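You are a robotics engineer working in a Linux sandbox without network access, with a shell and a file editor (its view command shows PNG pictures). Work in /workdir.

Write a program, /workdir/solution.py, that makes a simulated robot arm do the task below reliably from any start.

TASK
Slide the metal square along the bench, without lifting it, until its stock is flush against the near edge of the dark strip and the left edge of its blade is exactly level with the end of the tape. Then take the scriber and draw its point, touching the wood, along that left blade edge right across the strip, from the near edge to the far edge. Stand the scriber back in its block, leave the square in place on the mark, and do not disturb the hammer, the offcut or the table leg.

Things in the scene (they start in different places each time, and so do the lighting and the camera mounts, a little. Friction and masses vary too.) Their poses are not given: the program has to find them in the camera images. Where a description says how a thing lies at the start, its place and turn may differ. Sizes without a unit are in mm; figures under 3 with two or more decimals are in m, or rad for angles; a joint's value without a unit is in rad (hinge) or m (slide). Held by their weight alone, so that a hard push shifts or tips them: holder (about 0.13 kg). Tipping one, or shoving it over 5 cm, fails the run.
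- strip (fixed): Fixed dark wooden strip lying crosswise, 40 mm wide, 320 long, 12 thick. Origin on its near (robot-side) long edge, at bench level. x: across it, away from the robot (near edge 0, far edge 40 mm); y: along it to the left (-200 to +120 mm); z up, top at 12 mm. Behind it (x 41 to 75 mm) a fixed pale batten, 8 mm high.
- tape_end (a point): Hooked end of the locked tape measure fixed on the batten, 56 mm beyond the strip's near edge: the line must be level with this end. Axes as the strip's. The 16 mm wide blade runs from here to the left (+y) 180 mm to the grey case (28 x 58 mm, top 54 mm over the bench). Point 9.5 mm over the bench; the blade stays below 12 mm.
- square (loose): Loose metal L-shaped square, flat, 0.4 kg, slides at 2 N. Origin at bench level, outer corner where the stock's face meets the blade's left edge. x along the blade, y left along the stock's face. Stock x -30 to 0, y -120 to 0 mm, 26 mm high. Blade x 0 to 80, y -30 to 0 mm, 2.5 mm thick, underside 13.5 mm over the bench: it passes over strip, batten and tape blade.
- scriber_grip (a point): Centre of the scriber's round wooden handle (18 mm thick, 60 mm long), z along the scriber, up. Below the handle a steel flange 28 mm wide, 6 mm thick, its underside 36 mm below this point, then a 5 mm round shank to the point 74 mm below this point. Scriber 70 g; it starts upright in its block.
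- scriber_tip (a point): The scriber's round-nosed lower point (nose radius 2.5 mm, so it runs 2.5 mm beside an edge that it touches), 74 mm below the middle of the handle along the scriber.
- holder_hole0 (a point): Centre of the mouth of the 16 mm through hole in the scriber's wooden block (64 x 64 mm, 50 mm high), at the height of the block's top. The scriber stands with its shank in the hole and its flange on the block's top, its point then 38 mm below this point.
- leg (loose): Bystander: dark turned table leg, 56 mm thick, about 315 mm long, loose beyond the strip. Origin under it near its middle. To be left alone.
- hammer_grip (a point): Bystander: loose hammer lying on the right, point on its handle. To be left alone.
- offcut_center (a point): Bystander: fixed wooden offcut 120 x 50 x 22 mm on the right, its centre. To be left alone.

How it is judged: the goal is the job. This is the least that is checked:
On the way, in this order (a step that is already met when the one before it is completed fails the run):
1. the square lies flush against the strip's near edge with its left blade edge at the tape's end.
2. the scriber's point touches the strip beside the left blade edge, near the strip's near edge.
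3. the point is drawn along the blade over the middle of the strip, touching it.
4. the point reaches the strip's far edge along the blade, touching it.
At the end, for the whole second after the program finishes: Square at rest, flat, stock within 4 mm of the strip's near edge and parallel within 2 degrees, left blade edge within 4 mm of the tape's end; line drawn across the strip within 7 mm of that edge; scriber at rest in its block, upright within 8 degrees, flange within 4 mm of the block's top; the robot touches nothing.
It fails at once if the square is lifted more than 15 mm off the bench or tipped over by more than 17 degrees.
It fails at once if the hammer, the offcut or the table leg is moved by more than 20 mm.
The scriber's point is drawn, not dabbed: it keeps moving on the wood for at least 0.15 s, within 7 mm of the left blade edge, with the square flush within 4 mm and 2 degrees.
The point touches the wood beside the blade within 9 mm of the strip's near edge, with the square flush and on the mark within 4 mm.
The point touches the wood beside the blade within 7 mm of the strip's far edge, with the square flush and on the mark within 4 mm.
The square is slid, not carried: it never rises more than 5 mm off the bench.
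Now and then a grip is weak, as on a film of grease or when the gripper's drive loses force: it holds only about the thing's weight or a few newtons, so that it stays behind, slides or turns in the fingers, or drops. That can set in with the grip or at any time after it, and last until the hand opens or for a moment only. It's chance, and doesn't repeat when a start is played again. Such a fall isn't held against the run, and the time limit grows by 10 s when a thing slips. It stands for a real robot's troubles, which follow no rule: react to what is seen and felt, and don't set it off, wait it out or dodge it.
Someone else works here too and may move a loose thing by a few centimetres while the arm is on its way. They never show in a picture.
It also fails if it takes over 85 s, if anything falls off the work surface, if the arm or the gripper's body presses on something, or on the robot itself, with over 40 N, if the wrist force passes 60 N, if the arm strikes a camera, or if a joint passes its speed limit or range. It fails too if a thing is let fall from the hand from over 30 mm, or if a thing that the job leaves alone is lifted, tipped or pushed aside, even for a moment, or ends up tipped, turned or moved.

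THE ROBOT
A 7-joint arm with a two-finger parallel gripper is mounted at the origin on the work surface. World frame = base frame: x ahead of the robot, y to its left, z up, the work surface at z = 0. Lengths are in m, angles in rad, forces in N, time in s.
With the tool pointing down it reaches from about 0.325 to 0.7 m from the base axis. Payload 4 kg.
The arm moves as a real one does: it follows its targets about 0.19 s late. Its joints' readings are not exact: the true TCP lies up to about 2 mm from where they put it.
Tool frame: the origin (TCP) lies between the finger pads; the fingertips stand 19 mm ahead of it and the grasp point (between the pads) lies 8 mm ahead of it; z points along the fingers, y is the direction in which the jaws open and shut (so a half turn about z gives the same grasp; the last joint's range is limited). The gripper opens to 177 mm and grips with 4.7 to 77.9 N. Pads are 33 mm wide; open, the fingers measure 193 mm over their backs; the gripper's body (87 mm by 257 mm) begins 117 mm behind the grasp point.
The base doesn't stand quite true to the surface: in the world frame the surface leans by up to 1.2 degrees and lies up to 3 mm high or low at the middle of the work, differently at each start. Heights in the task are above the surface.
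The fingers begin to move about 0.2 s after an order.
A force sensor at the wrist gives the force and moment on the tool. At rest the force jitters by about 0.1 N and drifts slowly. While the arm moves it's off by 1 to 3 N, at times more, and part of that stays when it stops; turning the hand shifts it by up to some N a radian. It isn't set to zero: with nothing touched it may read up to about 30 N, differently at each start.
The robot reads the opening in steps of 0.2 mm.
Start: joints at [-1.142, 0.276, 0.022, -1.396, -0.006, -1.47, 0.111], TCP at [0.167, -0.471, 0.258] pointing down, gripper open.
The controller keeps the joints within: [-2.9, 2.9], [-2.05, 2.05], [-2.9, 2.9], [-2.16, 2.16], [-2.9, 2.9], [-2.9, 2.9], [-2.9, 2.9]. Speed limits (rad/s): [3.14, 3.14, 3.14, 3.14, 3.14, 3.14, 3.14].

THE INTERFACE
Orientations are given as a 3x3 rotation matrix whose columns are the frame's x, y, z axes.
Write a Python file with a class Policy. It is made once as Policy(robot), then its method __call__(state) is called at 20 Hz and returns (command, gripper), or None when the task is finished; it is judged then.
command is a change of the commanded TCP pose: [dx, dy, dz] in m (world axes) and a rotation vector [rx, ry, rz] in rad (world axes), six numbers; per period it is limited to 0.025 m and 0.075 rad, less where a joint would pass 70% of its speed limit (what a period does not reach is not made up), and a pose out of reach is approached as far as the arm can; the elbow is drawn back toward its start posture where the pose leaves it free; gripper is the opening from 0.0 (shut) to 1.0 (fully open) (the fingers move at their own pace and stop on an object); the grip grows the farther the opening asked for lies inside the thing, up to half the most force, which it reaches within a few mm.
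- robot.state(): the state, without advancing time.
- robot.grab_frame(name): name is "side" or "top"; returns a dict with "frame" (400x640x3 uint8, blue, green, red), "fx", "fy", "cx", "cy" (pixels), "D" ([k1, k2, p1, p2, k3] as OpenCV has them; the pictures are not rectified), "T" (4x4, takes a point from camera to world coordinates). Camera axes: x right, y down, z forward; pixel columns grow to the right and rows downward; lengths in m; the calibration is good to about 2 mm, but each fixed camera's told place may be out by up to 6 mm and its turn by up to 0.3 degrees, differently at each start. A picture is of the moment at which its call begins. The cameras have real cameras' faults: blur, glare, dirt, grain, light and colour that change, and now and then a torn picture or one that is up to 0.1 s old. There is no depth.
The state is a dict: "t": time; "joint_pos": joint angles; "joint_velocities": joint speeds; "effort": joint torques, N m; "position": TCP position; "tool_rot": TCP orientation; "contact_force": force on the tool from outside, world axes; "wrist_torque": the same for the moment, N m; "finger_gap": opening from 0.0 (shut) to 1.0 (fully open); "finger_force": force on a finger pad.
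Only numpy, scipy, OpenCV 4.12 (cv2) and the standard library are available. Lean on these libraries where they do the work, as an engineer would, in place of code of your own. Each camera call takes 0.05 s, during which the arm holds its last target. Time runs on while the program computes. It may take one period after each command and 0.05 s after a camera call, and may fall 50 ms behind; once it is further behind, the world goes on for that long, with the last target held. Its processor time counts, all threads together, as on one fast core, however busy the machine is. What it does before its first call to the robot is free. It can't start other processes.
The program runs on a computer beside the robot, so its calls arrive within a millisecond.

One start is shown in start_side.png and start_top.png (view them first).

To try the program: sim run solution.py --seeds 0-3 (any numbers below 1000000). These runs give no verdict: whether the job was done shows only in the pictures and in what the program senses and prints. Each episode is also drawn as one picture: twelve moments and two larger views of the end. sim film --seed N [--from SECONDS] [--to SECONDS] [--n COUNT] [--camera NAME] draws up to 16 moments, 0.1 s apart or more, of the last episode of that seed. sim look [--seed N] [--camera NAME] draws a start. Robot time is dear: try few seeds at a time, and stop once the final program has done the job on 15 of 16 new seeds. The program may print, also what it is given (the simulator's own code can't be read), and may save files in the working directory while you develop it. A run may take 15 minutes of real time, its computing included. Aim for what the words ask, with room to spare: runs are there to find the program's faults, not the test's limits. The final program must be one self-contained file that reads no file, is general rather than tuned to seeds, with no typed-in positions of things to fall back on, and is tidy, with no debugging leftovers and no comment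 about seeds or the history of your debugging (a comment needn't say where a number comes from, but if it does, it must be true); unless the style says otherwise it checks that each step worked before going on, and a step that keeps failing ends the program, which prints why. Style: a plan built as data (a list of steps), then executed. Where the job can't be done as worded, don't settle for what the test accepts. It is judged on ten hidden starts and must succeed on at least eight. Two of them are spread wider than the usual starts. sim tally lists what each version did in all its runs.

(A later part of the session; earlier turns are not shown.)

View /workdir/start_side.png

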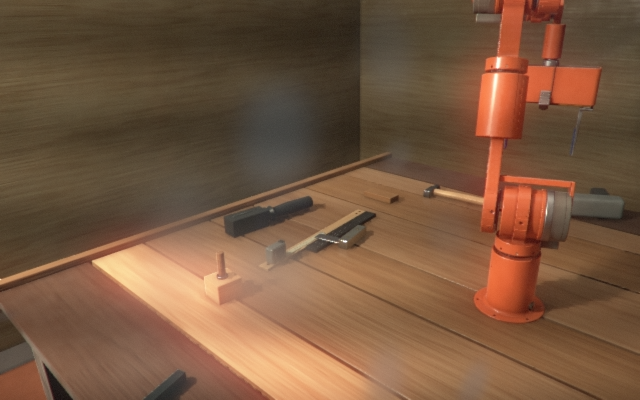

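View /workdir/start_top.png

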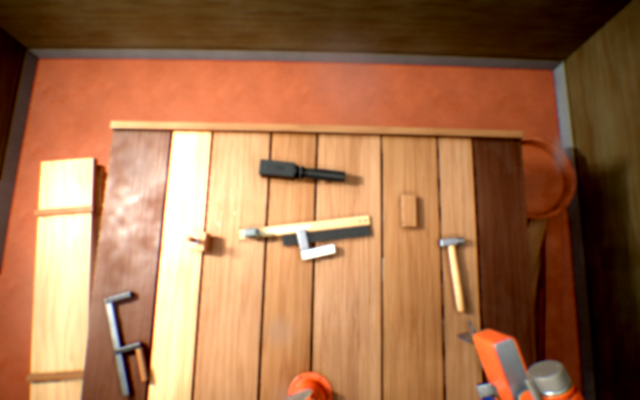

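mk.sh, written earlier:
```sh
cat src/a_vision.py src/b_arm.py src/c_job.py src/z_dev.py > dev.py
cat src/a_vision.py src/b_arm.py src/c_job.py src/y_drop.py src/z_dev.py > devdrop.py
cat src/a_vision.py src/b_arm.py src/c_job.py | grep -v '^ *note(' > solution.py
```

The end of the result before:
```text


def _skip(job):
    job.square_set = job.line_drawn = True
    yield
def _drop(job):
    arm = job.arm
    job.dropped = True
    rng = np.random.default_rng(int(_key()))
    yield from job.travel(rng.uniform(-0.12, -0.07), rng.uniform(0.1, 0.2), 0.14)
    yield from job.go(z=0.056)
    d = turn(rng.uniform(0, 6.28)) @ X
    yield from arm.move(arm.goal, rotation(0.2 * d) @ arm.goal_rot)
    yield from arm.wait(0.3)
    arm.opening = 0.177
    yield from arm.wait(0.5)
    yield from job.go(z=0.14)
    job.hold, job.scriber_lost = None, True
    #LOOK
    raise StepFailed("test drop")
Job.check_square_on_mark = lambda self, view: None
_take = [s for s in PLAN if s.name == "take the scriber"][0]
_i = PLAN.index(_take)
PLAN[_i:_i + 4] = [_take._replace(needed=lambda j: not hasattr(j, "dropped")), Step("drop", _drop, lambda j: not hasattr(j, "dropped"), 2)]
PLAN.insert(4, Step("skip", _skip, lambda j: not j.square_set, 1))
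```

```bash
cd /workdir && cat > src/x_slide.py <<'E'


_take = Job.take_scriber
def _take_high(job):
    first = not hasattr(job, "faked")
    job.faked = True
    job.GRIP_HEIGHT = 0.096 if first else 0.060
    job.CARRY_HEIGHT = 0.074 if first else 0.110
    yield from _take(job)
    job.CARRY_HEIGHT = 0.110
    if first:
        job.hold = job.hold._replace(z=0.010)
PLAN[:] = [s._replace(action=_take_high) if s.name == "take the scriber" else s for s in PLAN]
E
echo 'cat src/a_vision.py src/b_arm.py src/c_job.py src/x_slide.py src/z_dev.py > devslide.py' >> mk.sh; sh mk.sh
sim run dev.py --seeds 204 > o1.txt 2>&1 &
sim run dev.py --seeds 207 > o2.txt 2>&1 &
sim run devslide.py --seeds 30 > o3.txt 2>&1 &
sim run devdrop.py --seeds 23 > o4.txt 2>&1 &
wait; for i in 1 2 3 4; do head -2 o$i.txt; sed -n '/take the scriber/,$p' o$i.txt; done
```

```text
seed 204: ran (57.34 s, 1.34 s of it while the program computed)
  peaks (forces smoothed over 0.04 s; joint_speed as a share of its limit): {'wrist_N': 17.71, 'joint_speed': 0.31}
     29.9 == take the scriber
     31.6 fingers [ 2.1 -0.   0. ] 0.73
     31.6 on mark 0.68 0.70 5.13 0.08
     31.6 block [ 563.8   283.56 -296.67] 0.65 0.64
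     31.6 evidence 1.15
     34.4 grip 17.23 38.95
     35.5 == carry it to the square
     37.0 on mark 0.69 0.70 4.67 0.08
     37.0 == feel for the edge with the point
     41.0 point 0 1.88 -0.01
     41.2 == scribe the line
     44.1 point 2 0.00 -0.63
    line drawn from x = 1.0 to 42.0 mm, 2.6 to 3.8 mm from the blade edge, under 6 to 17 N
     47.4 == stand the scriber in its block
     49.5 block [ 565.33  283.09 1274.45] 0.68
     54.1 seated 12.65 (0, 0)
     55.1 == inspect
     55.5 block [ 563.03  284.11 -286.67] 0.62 0.64
     55.5 evidence 1.12
     55.5 on mark 0.69 0.70 5.25 0.08
     55.9 top False
    done after 55.9 s
seed 204 drawn, picture: /workdir/pics/film_101_204.png
1 run
seed 207: ran (59.27 s, 1.82 s of it while the program computed)
  peaks (forces smoothed over 0.04 s; joint_speed as a share of its limit): {'wrist_N': 16.38, 'joint_speed': 0.31}
     27.7 == take the scriber
     29.6 fingers [3.15 0.   0.  ] 0.45
     29.6 on mark 0.59 0.34 163.15 0.08
     29.6 block [ 546.14  293.9  1225.08] 0.46 0.50
     29.6 evidence 1.01
     32.4 grip 17.70 4.67
    32.8 s, take the scriber: the fingers have no firm grip on the handle
     32.8 == take the scriber
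     33.8 fingers [-0.  -0.7  0. ] 0.46
     33.8 on mark 0.59 0.36 165.05 0.08
     33.8 block [ 545.91  293.65 1215.08] 0.46 0.54
     33.8 evidence 0.94
     36.5 grip 17.23 38.95
     37.6 == carry it to the square
     39.2 on mark 0.61 0.00 77.45 0.08
     39.2 == feel for the edge with the point
     43.0 point 0 2.27 -0.01
     43.2 == scribe the line
     45.6 point 2 0.00 -0.72
    line drawn from x = 1.1 to 41.4 mm, 2.5 to 3.7 mm from the blade edge, under 7 to 16 N
     49.0 == stand the scriber in its block
     51.4 block [ 546.36  293.45 1211.11] 0.56
     56.0 seated 12.66 (0, 0)
     57.1 == inspect
     57.5 block [ 544.63  293.84 1214.45] 0.49 0.51
     57.5 evidence 1.06
     57.5 on mark 0.59 0.33 159.84 0.08
     57.9 top False
    done after 57.9 s
seed 207 drawn, picture: /workdir/pics/film_100_207.png
1 run
seed 30: ran (74.78 s, 2.23 s of it while the program computed)
  peaks (forces smoothed over 0.04 s; joint_speed as a share of its limit): {'wrist_N': 17.57, 'joint_speed': 0.36}
     30.4 == take the scriber
     32.5 fingers [ 1.4  -0.35  0.  ] 0.77
     32.5 on mark 0.71 0.67 12.69 0.08
     32.5 block [627.67 326.26 -36.67] 0.65 0.61
     32.5 evidence 1.21
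     35.0 grip 17.07 38.95
     36.0 == carry it to the square
     37.9 on mark 0.70 0.66 12.16 0.08
     37.9 == feel for the edge with the point
    39.3 s, feel for the edge with the point: the place in front of the strip is blocked
     39.3 == put the scriber back
     42.0 block [628.98 327.24  16.35] 0.69
     43.7 point 2 -0.04 35.24
     47.5 seated 12.76 (0, 0)
     48.4 == take the scriber
     48.8 fingers [ 1.05 -0.   -0.  ] 0.78
     48.8 on mark 0.70 0.66 12.63 0.08
     48.8 block [629.72 326.26   6.67] 0.66 0.62
     48.8 evidence 1.22
     51.6 grip 17.23 38.95
     52.7 == carry it to the square
     54.6 on mark 0.69 0.66 12.30 0.08
     54.6 == feel for the edge with the point
     58.7 point 0 0.38 -0.00
     58.9 == scribe the line
     61.5 point 2 -0.00 -1.29
    line drawn from x = 1.0 to 41.6 mm, 2.5 to 3.8 mm from the blade edge, under 6 to 18 N
     64.7 == stand the scriber in its block
     67.0 block [629.27 327.41  16.35] 0.69
     71.6 seated 13.26 (0, 0)
     72.6 == inspect
     73.0 block [629.26 325.71 -23.33] 0.65 0.61
     73.0 evidence 1.22
     73.0 on mark 0.70 0.67 12.34 0.08
     73.4 top False
    done after 73.4 s
seed 30 drawn, picture: /workdir/pics/film_102_30.png
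1 run
seed 23: ran (52.46 s, 1.36 s of it while the program computed)
  peaks (forces smoothed over 0.04 s; joint_speed as a share of its limit): {'wrist_N': 10.4, 'joint_speed': 0.43}
     15.6 == take the scriber
     19.3 fingers [ 1.75  1.4  -0.  ] 0.79
     19.3 block [ 549.53  358.01 1411.11] 0.71 0.68
     19.3 evidence 1.19
     22.3 grip 17.23 38.94
     23.4 == drop
    26.7 s, drop: test drop
     26.7 == look for the scriber
     27.5 block [ 551.18  357.91 1421.43] 0.49 0.72
     27.5 evidence 0.69
     27.5 == pick up the scriber
     30.1 lying [([467.0, 113.0, 108.0], 1.2), ([469.0, 117.0, 116.0], 1.17), ([459.0, 111.0, 111.0], 1.07), ([470.0, 110.0, 121.0], 1.07)]
     37.0 picked 17.39 38.73 [-51.11 154.92   8.23]
     42.7 == put the scriber back
     43.4 block [ 550.83  357.7  1421.43] 0.75
     45.9 point 2 7.10 1.97
     49.5 seated 12.39 (0, 0)
     50.4 == inspect
     50.8 block [ 552.08  356.69 1424.45] 0.69 0.70
     50.8 evidence 1.14
     51.1 top False
    done after 51.1 s
seed 23 drawn, picture: /workdir/pics/film_99_23.png
1 run
```

```bash
cd /workdir && cat truth.py; python3 truth.py $(grep -h key o1.txt o2.txt o3.txt | awk '{print $2}')
```

View /workdir/z.png

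```text
from pv import *
from scipy.ndimage import gaussian_filter1d as gf
def ortho(C,p,z,xs,ys):
    X,Y=np.meshgrid(xs,ys,indexing='ij');im=Picture(p['frames']).image
    return cv2.remap(im,C.cameras[p['name']].project(to_world(C.strip,np.stack([X,Y+C.mark,X*0+z],-1))).astype(np.float32),None,cv2.INTER_CUBIC)
def truth(key):
    P=loadp(key);vals=pickle.load(open(f'data/r_{key}.pkl','rb'))[2];C=calof(P,vals)
    T=[p for p in P if p['name']=='top'];ys=np.arange(.06,-.14,-.0005);xs=np.arange(.095,-.045,-.0005)
    A=ortho(C,T[0],.0095,xs,ys);B=ortho(C,T[-1],.016,xs,ys)
    def edge(prof,c,sign,w=.012):
        g=gf(prof,2,order=1)*sign;m=np.abs(ys-c)<w;g=np.where(m,g,0);g=np.clip(g-.5*g.max(),0,None);return (g@ys)/(g.sum()+1e-9)*1e3
    t=edge(A[np.abs(xs-.056)<.004].mean(0)[:,0],0,-1)
    pr=B[np.abs(xs-.02)<.01].mean((0,2));l,r=edge(pr,0,1),edge(pr,-.03,-1)
    print(key,'tape end %.1f | blade left %.1f right %.1f centre+15 %.1f | blade-tape %.1f'%(t,l,r,(l+r)/2+15,(l+r)/2+15-t))
    S=[p for p in P if p['name']=='side']
    im=np.hstack([A,B,ortho(C,S[0],.0095,xs,ys),ortho(C,S[-1],.016,xs,ys)]).clip(0,255).astype(np.uint8)
    for k in range(4): im[::6,120+400*k]=(0,255,0)
    return im
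if __name__=='__main__': cv2.imwrite('z.png',np.vstack([truth(k) for k in sys.argv[1:]]))
704778 tape end 1.0 | blade left 1.6 right -30.7 centre+15 0.5 | blade-tape -0.5
374856 tape end 4.1 | blade left 4.0 right -29.0 centre+15 2.5 | blade-tape -1.6
078605 tape end 2.6 | blade left 3.3 right -29.2 centre+15 2.0 | blade-tape -0.5
```

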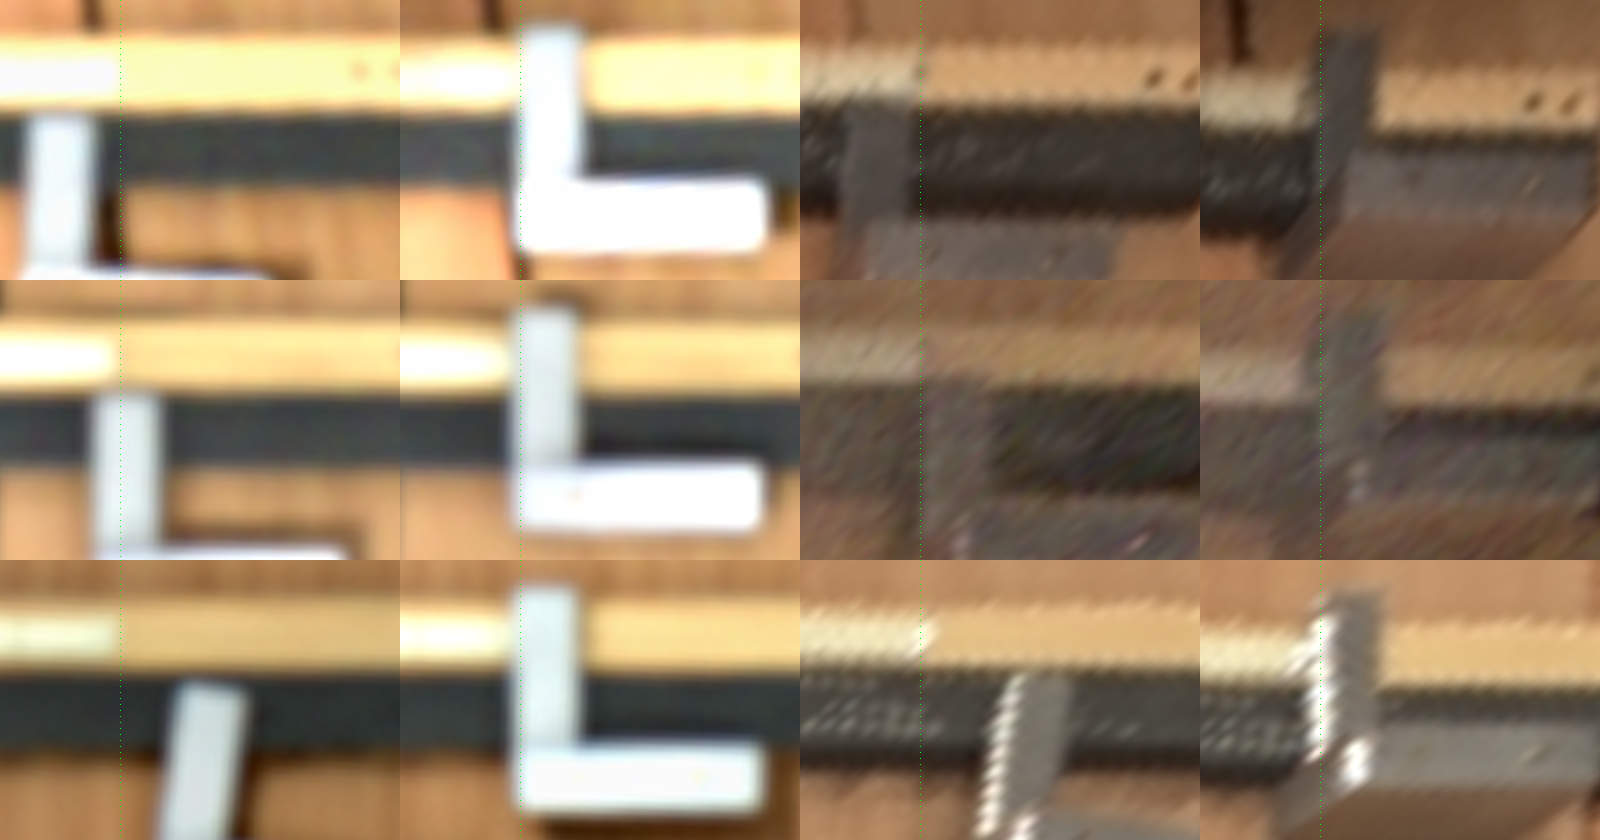

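```bash
cd /workdir; awk 'length>120{print FNR": "length}' solution.py; md5sum solution.py; for b in "300 301 302 303" "304 305 306 307"; do for s in $b; do sim run solution.py --seeds $s > f$s.txt 2>&1 & done; wait; done; cat f30[0-7].txt | grep -v '^1 run\|printed:' | sed 's/(forces smoothed.*limit)//'
```

```text
1b8d42314c3890e0a9fff3e16d6ab93a  solution.py
seed 300: ran (60.76 s, 1.46 s of it while the program computed)
  peaks : {'wrist_N': 17.06, 'joint_speed': 0.39}
    square flush, blade edge felt +0.5 mm from the tape's end
    line drawn from x = 1.0 to 41.0 mm, 2.8 to 3.6 mm from the blade edge, under 7 to 17 N
    done after 59.2 s
seed 300 drawn, picture: /workdir/pics/film_104_300.png
seed 301: ran (61.05 s, 1.4 s of it while the program computed)
  peaks : {'wrist_N': 16.77, 'joint_speed': 0.31}
    square flush, blade edge felt -0.5 mm from the tape's end
    line drawn from x = 1.0 to 42.6 mm, 1.3 to 3.7 mm from the blade edge, under 7 to 17 N
    done after 59.5 s
seed 301 drawn, picture: /workdir/pics/film_105_301.png
seed 302: ran (58.89 s, 1.39 s of it while the program computed)
  peaks : {'wrist_N': 18.66, 'joint_speed': 0.32}
    square flush, blade edge felt -0.2 mm from the tape's end
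    line drawn from x = 1.1 to 41.6 mm, 3.2 to 3.9 mm from the blade edge, under 6 to 18 N
    done after 57.3 s
seed 302 drawn, picture: /workdir/pics/film_106_302.png
seed 303: ran (59.23 s, 1.53 s of it while the program computed)
  peaks : {'wrist_N': 17.36, 'joint_speed': 0.33}
    square flush, blade edge felt -0.4 mm from the tape's end
    line drawn from x = 1.0 to 40.5 mm, 3.2 to 3.7 mm from the blade edge, under 6 to 17 N
    done after 57.6 s
seed 303 drawn, picture: /workdir/pics/film_103_303.png
seed 304: ran (56.73 s, 1.72 s of it while the program computed)
  peaks : {'wrist_N': 18.47, 'joint_speed': 0.42}
    square flush, blade edge felt +0.0 mm from the tape's end
    line drawn from x = 1.0 to 41.7 mm, 2.4 to 3.8 mm from the blade edge, under 7 to 18 N
    done after 55.1 s
seed 304 drawn, picture: /workdir/pics/film_107_304.png
seed 305: ran (56.89 s, 1.14 s of it while the program computed)
  peaks : {'wrist_N': 17.09, 'joint_speed': 0.48}
    square flush, blade edge felt +0.2 mm from the tape's end
    line drawn from x = 1.0 to 41.0 mm, 2.7 to 3.6 mm from the blade edge, under 7 to 17 N
    done after 55.3 s
seed 305 drawn, picture: /workdir/pics/film_110_305.png
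seed 306: ran (56.24 s, 1.44 s of it while the program computed)
  peaks : {'wrist_N': 19.92, 'joint_speed': 0.31}
    square flush, blade edge felt -0.4 mm from the tape's end
    line drawn from x = 1.0 to 41.8 mm, 2.3 to 3.8 mm from the blade edge, under 6 to 17 N
    done after 54.6 s
seed 306 drawn, picture: /workdir/pics/film_108_306.png
seed 307: stopped at 4.48 s: the force at the wrist passed 60 N (4.48 s, 0.68 s of it while the program computed)
  peaks : {'wrist_N': 60.49, 'joint_speed': 0.52}
seed 307 drawn, picture: /workdir/pics/film_109_307.png
```

```bash
cd /workdir; sim film --seed 307 --from 1.4 --to 4.48 --n 12 --camera side
```

View /workdir/pics/film_109_307.png

```text
picture: /workdir/pics/part_2_307.png
```

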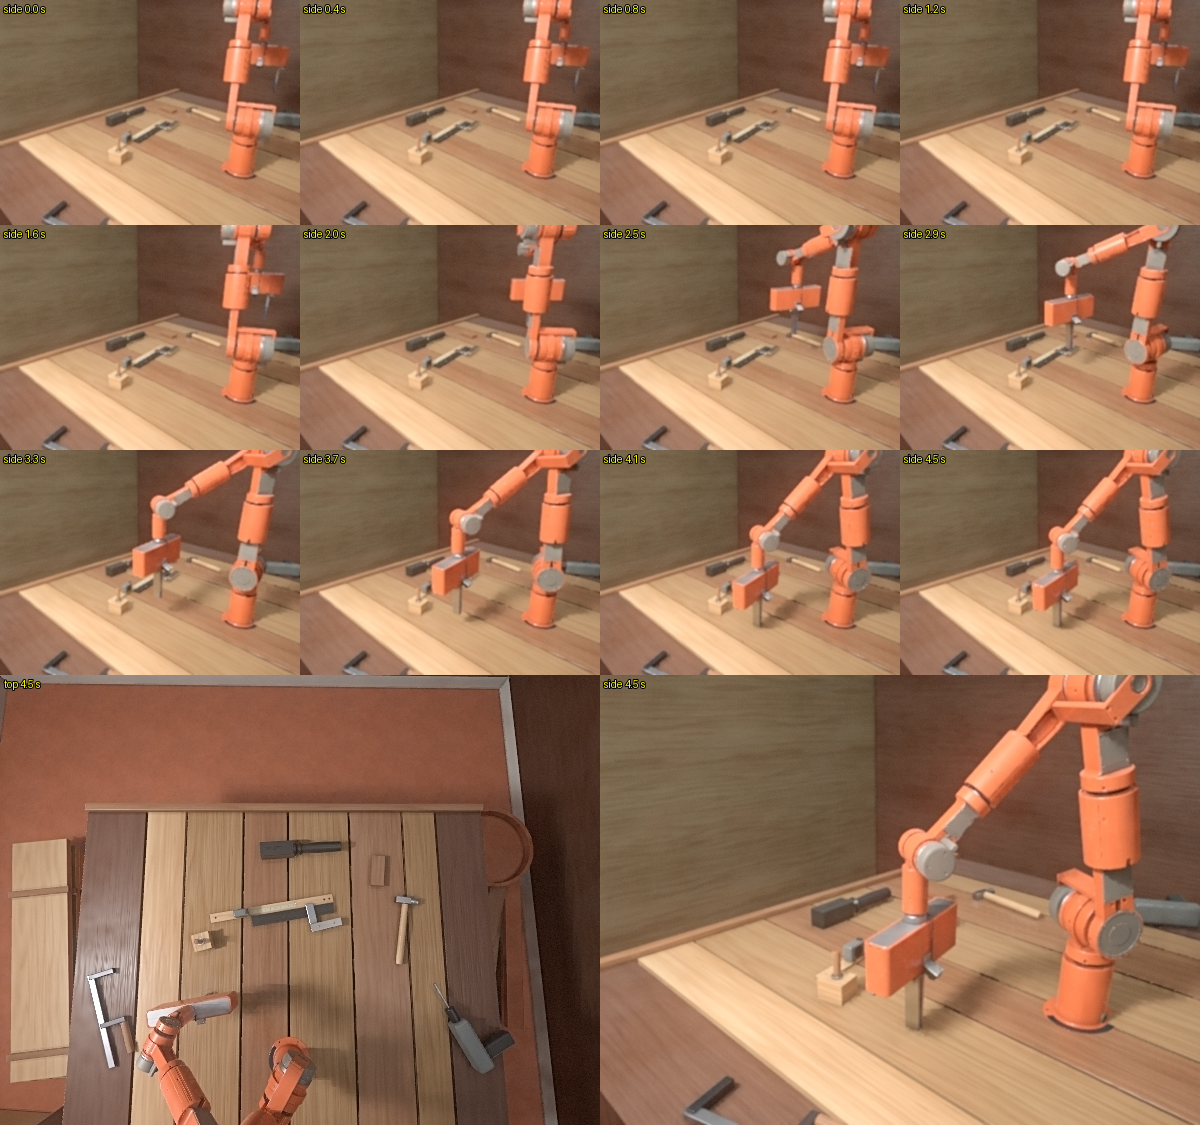

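```bash
cd /workdir; sed 's/len(_D\[.log.\]) % 20 == 0/True/' dev.py > dev1.py; sim run dev1.py --seeds 307 > o1.txt 2>&1; head -20 o1.txt; python3 - <<'E'
import pickle,glob,re,numpy as np
np.set_printoptions(precision=1,suppress=True,linewidth=200)
key=re.search(r'key (\d+)',open('o1.txt').read()).group(1)
L,n,v=pickle.load(open(f'data/r_{key}.pkl','rb'));print(v*1e3)
for r in L[30:100:2]: print('%.2f'%r[0],r[1:4]*1e3,r[4:7]*1e3,r[7:10],r[13:16]*1e3,r[-7:].round(2).tolist())
for f in glob.glob('data/r_??????.pkl'):
    d=pickle.load(open(f,'rb'))
    print(f,[x.split()[-1] for x in d[1] if re.match(r' *[\d.]+ bench ',x)][:3],[x.split()[3] for x in d[1] if ' case y' in x or 'strip x' in x], d[2][12:15]*1e3 if len(d)>2 else '')
E
```

```text
seed 307: stopped at 0.00 s: the program stopped with an error, or used up its computing time (0.0 s)
  peaks (forces smoothed over 0.04 s; joint_speed as a share of its limit): {'wrist_N': 0.0, 'joint_speed': 0.0}
  printed:
    Traceback (most recent call last):
      File "/workdir/dev1.py", line 1341, in __call__
        pickle.dump((np.array(_D['log']), _D['notes'], self.job.cal.values), open('data/r_%s.pkl' % _key(), 'wb'))
                                                       ^^^^^^^^^^^^^^^^^^^
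    AttributeError: 'NoneType' object has no attribute 'values'
      0.0 == survey
1 run
Traceback (most recent call last):
  File "<stdin>", line 3, in <module>
AttributeError: 'NoneType' object has no attribute 'group'
```

```bash
cd /workdir; sed 's/len(_D\[.log.\]) % 20 == 0/len(_D["log"]) > 45/' dev.py > dev1.py; sim run dev1.py --seeds 307 > o1.txt 2>&1; head -20 o1.txt; python3 - <<'E'
import pickle,glob,re,numpy as np
np.set_printoptions(precision=1,suppress=True,linewidth=200)
key=re.search(r'key (\d+)',open('o1.txt').read()).group(1)
L,n,v=pickle.load(open(f'data/r_{key}.pkl','rb'));print(v*1e3)
for r in L[30:100:2]: print('%.2f'%r[0],r[1:4]*1e3,r[4:7]*1e3,r[7:10],r[13:16]*1e3,r[-7:].round(2).tolist())
for f in glob.glob('data/r_??????.pkl'):
    d=pickle.load(open(f,'rb'))
    print(f,[x.split()[-1] for x in d[1] if re.match(r' *[\d.]+ bench ',x)][:3],[x.split()[3] for x in d[1] if ' case y' in x or 'strip x' in x], d[2][12:15]*1e3 if len(d)>2 else '')
E
```

```text
seed 307: stopped at 4.28 s: the force at the wrist passed 60 N (4.28 s, 0.47 s of it while the program computed)
  peaks (forces smoothed over 0.04 s; joint_speed as a share of its limit): {'wrist_N': 60.49, 'joint_speed': 0.52}
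  printed:
      0.0 == survey
      0.3 survey [502.62  20.73 161.97] -51.51
      0.3 == feel the bench
    key 384398
      4.3 bench 15.59
      4.3 == feel the tape case
seed 307 drawn, picture: /workdir/pics/film_112_307.png
1 run
[ -1.7  -0.   -0.1  -0.2   1.5   2.6   1.8   0.    2.6   1.1  -2.   -1.4   3.2 -27.2  -1.8 500.4  21.  174.  -48.8]
2.37 [353.2 -92.4 161.2] [345.6 126.8 134.7] [ 1.8 -1.2 -0.9] [-0. -0. -0.] [-0.48, -0.04, 0.38, -1.97, 0.0, -1.2, 0.32]
2.47 [359.8 -41.7 155.9] [321.8 178.8 127. ] [0.7 0.3 1.6] [-0. -0. -0.] [-0.39, -0.05, 0.43, -2.0, 0.01, -1.18, 0.37]
2.57 [358.7   6.6 150.5] [296.1 218.7 119.3] [-0.7 -0.   0. ] [-0. -0. -0.] [-0.3, -0.06, 0.48, -2.02, 0.01, -1.17, 0.43]
2.67 [351.3  54.8 144.8] [271.4 248.7 111.6] [-0.4  0.2  0.8] [-0. -0. -0.] [-0.21, -0.07, 0.52, -2.04, 0.02, -1.15, 0.49]
2.77 [338.4 101.6 138.4] [249.8 270.3 104.2] [-0.3  1.2 -0.8] [-0. -0. -0.] [-0.11, -0.07, 0.57, -2.07, 0.02, -1.13, 0.55]
2.87 [320.6 146.6 131.4] [235.6 282.8  98.8] [0.4 1.2 1.3] [-0. -0. -0.] [-0.01, -0.07, 0.62, -2.09, 0.03, -1.11, 0.62]
2.97 [298.2 190.3 123.8] [227.8 289.2  95.6] [ 0.2  1.9 -0.7] [-0. -0. -0.] [0.09, -0.07, 0.66, -2.1, 0.03, -1.09, 0.7]
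3.07 [272.8 231.1 114.6] [225.4 291.   94.6] [-0.3 -0.1 -1.4] [-0. -0. -0.] [0.19, -0.05, 0.7, -2.12, 0.02, -1.07, 0.79]
3.17 [247.9 264.3 105.9] [225.4 290.9  88.7] [-1.3  2.1 -0.7] [-0. -0. -0.] [0.29, -0.03, 0.73, -2.13, 0.0, -1.04, 0.88]
3.27 [233.4 280.9 100.2] [225.5 290.7  71.2] [-2.   1.1  2.1] [-0. -0. -0.] [0.35, -0.02, 0.73, -2.13, -0.01, -1.03, 0.93]
3.37 [227.6 287.6  92.1] [225.5 290.4  51.3] [-1.8  0.4  1.2] [-0. -0. -0.] [0.42, 0.0, 0.69, -2.14, -0.02, -1.0, 0.96]
3.47 [225.4 290.2  78.2] [225.6 290.1  31.4] [-1.9 -0.5  1.9] [-0. -0. -0.] [0.52, 0.04, 0.59, -2.15, -0.04, -0.96, 0.98]
3.57 [223.9 291.7  60.4] [225.6 289.8  14.2] [-1.  -0.6  1.3] [-0. -0. -0.] [0.67, 0.09, 0.44, -2.15, -0.06, -0.91, 0.98]
3.67 [223.  291.8  41.1] [225.6 289.8   8.6] [-1.8 -1.5 -0.8] [-0. -0. -0.] [0.82, 0.14, 0.28, -2.15, -0.06, -0.86, 0.98]
3.77 [223.  290.9  25.4] [225.6 289.8   8.6] [-0.6 -0.4 -0.7] [-0. -0. -0.] [0.93, 0.18, 0.16, -2.16, -0.05, -0.81, 0.96]
3.87 [223.5 290.   17.2] [225.6 289.8   8.6] [0.5 0.1 0.1] [ 0.8 -0.2 -3.5] [0.99, 0.21, 0.09, -2.16, -0.04, -0.79, 0.95]
3.97 [224.6 289.1  12. ] [225.6 289.8   8.6] [-0.9 -0.9  1. ] [ 1.1 -0.1 -4.7] [1.02, 0.22, 0.06, -2.16, -0.04, -0.77, 0.94]
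4.07 [225.  288.8  10.3] [225.6 289.7   7.9] [-11.5  -5.3  52.7] [ 1.3  0.1 -5. ] [1.04, 0.23, 0.04, -2.15, -0.03, -0.77, 0.93]
4.17 [225.  288.8  10.3] [225.6 289.7   6.4] [-12.7  -7.   54.7] [ 1.4  0.2 -5.3] [1.04, 0.23, 0.03, -2.15, -0.03, -0.77, 0.92]
4.27 [225.  288.8  10.2] [225.6 289.8  13.7] [-13.8  -8.4  62.6] [ 1.4  0.3 -5.3] [1.05, 0.23, 0.02, -2.15, -0.02, -0.77, 0.92]
data/r_494461.pkl ['-0.48', '2.10', '-0.54'] ['-8.24'] [ 0.2 10.1 -7.5]
data/r_005649.pkl ['-3.73', '-0.19', '-0.14'] ['-1.94'] [-2.3  9.4 -6.5]
data/r_078605.pkl ['-4.15', '-0.30', '-1.38'] ['0.30', '0.06'] [ -1.3  13.3 -10.4]
data/r_546866.pkl ['4.30', '0.77', '-0.54'] ['5.64'] [ 1.7 -7.2 -2.2]
data/r_383143.pkl ['6.20', '0.97', '-0.18'] ['-2.76'] [  2.4 -10.5   5. ]
data/r_877858.pkl ['-3.80', '1.92', '-0.73'] ['4.52'] [-2.3 20.8 -7.5]
data/r_449456.pkl ['2.96', '3.24', '-2.33'] ['-0.18', '-2.45'] [ 1.4 20.3  6.5]
data/r_383938.pkl ['-0.19', '0.83', '-0.99'] ['-1.15'] [0.2 5.7 6.9]
data/r_900512.pkl ['-0.57', '0.75', '-1.21'] ['4.95'] [-0.9  7.2 12.7]
data/r_704778.pkl ['6.42', '2.99', '-0.69'] ['0.13', '0.53'] [3.5 2.5 7.5]
data/r_433794.pkl ['5.56', '0.73', '-1.60'] ['-6.53'] [  4.  -10.8   5.8]
data/r_755667.pkl ['-0.26', '2.22'] ['2.02'] [ 0.3 12.7 -8.3]
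data/r_071460.pkl ['8.66', '0.77', '-0.20'] ['-3.42', '4.29'] [  2.1 -18.4  -6.2]
data/r_801949.pkl ['2.64', '-0.11'] ['-0.44', '5.12'] [ 0.4 -4.7 -4.4]
data/r_404475.pkl ['4.22', '0.89', '-1.93'] ['-10.56'] [ 1.5 -9.5 -9.4]
data/r_269514.pkl ['2.44', '1.23', '2.69'] ['6.93', '5.11'] [ 4.1 -1.9 -8.9]
data/r_185923.pkl ['1.09', '-0.91', '-0.22'] ['2.69', '-4.61'] [ -0.9  -6.8 -15.1]
data/r_035914.pkl ['6.20', '0.84'] ['-10.17'] [  4.4 -14.9 -13.1]
data/r_969167.pkl ['0.44', '3.42', '-0.80'] ['-13.25'] [ 1.3 15.3 -9.9]
data/r_374856.pkl ['8.56', '2.44', '0.89'] ['-7.41', '1.38'] [  5.1 -15.3  -1.7]
data/r_384398.pkl ['15.59'] [] [  3.2 -27.2  -1.8]
data/r_539129.pkl ['1.77', '-0.39', '0.77'] ['6.30'] [ 1.5 -3.6 -1.5]
data/r_729873.pkl ['0.45]', '2.99]', ']'] [] [-2.5 21.3  6. ]
data/r_284070.pkl ['-2.86', '1.07', '-0.51'] ['-12.91'] [-1.8 10.6  0.8]
data/r_542541.pkl ['3.78', '2.06'] ['-0.63', '-0.12'] [  1.9  -9.4 -13.7]
```

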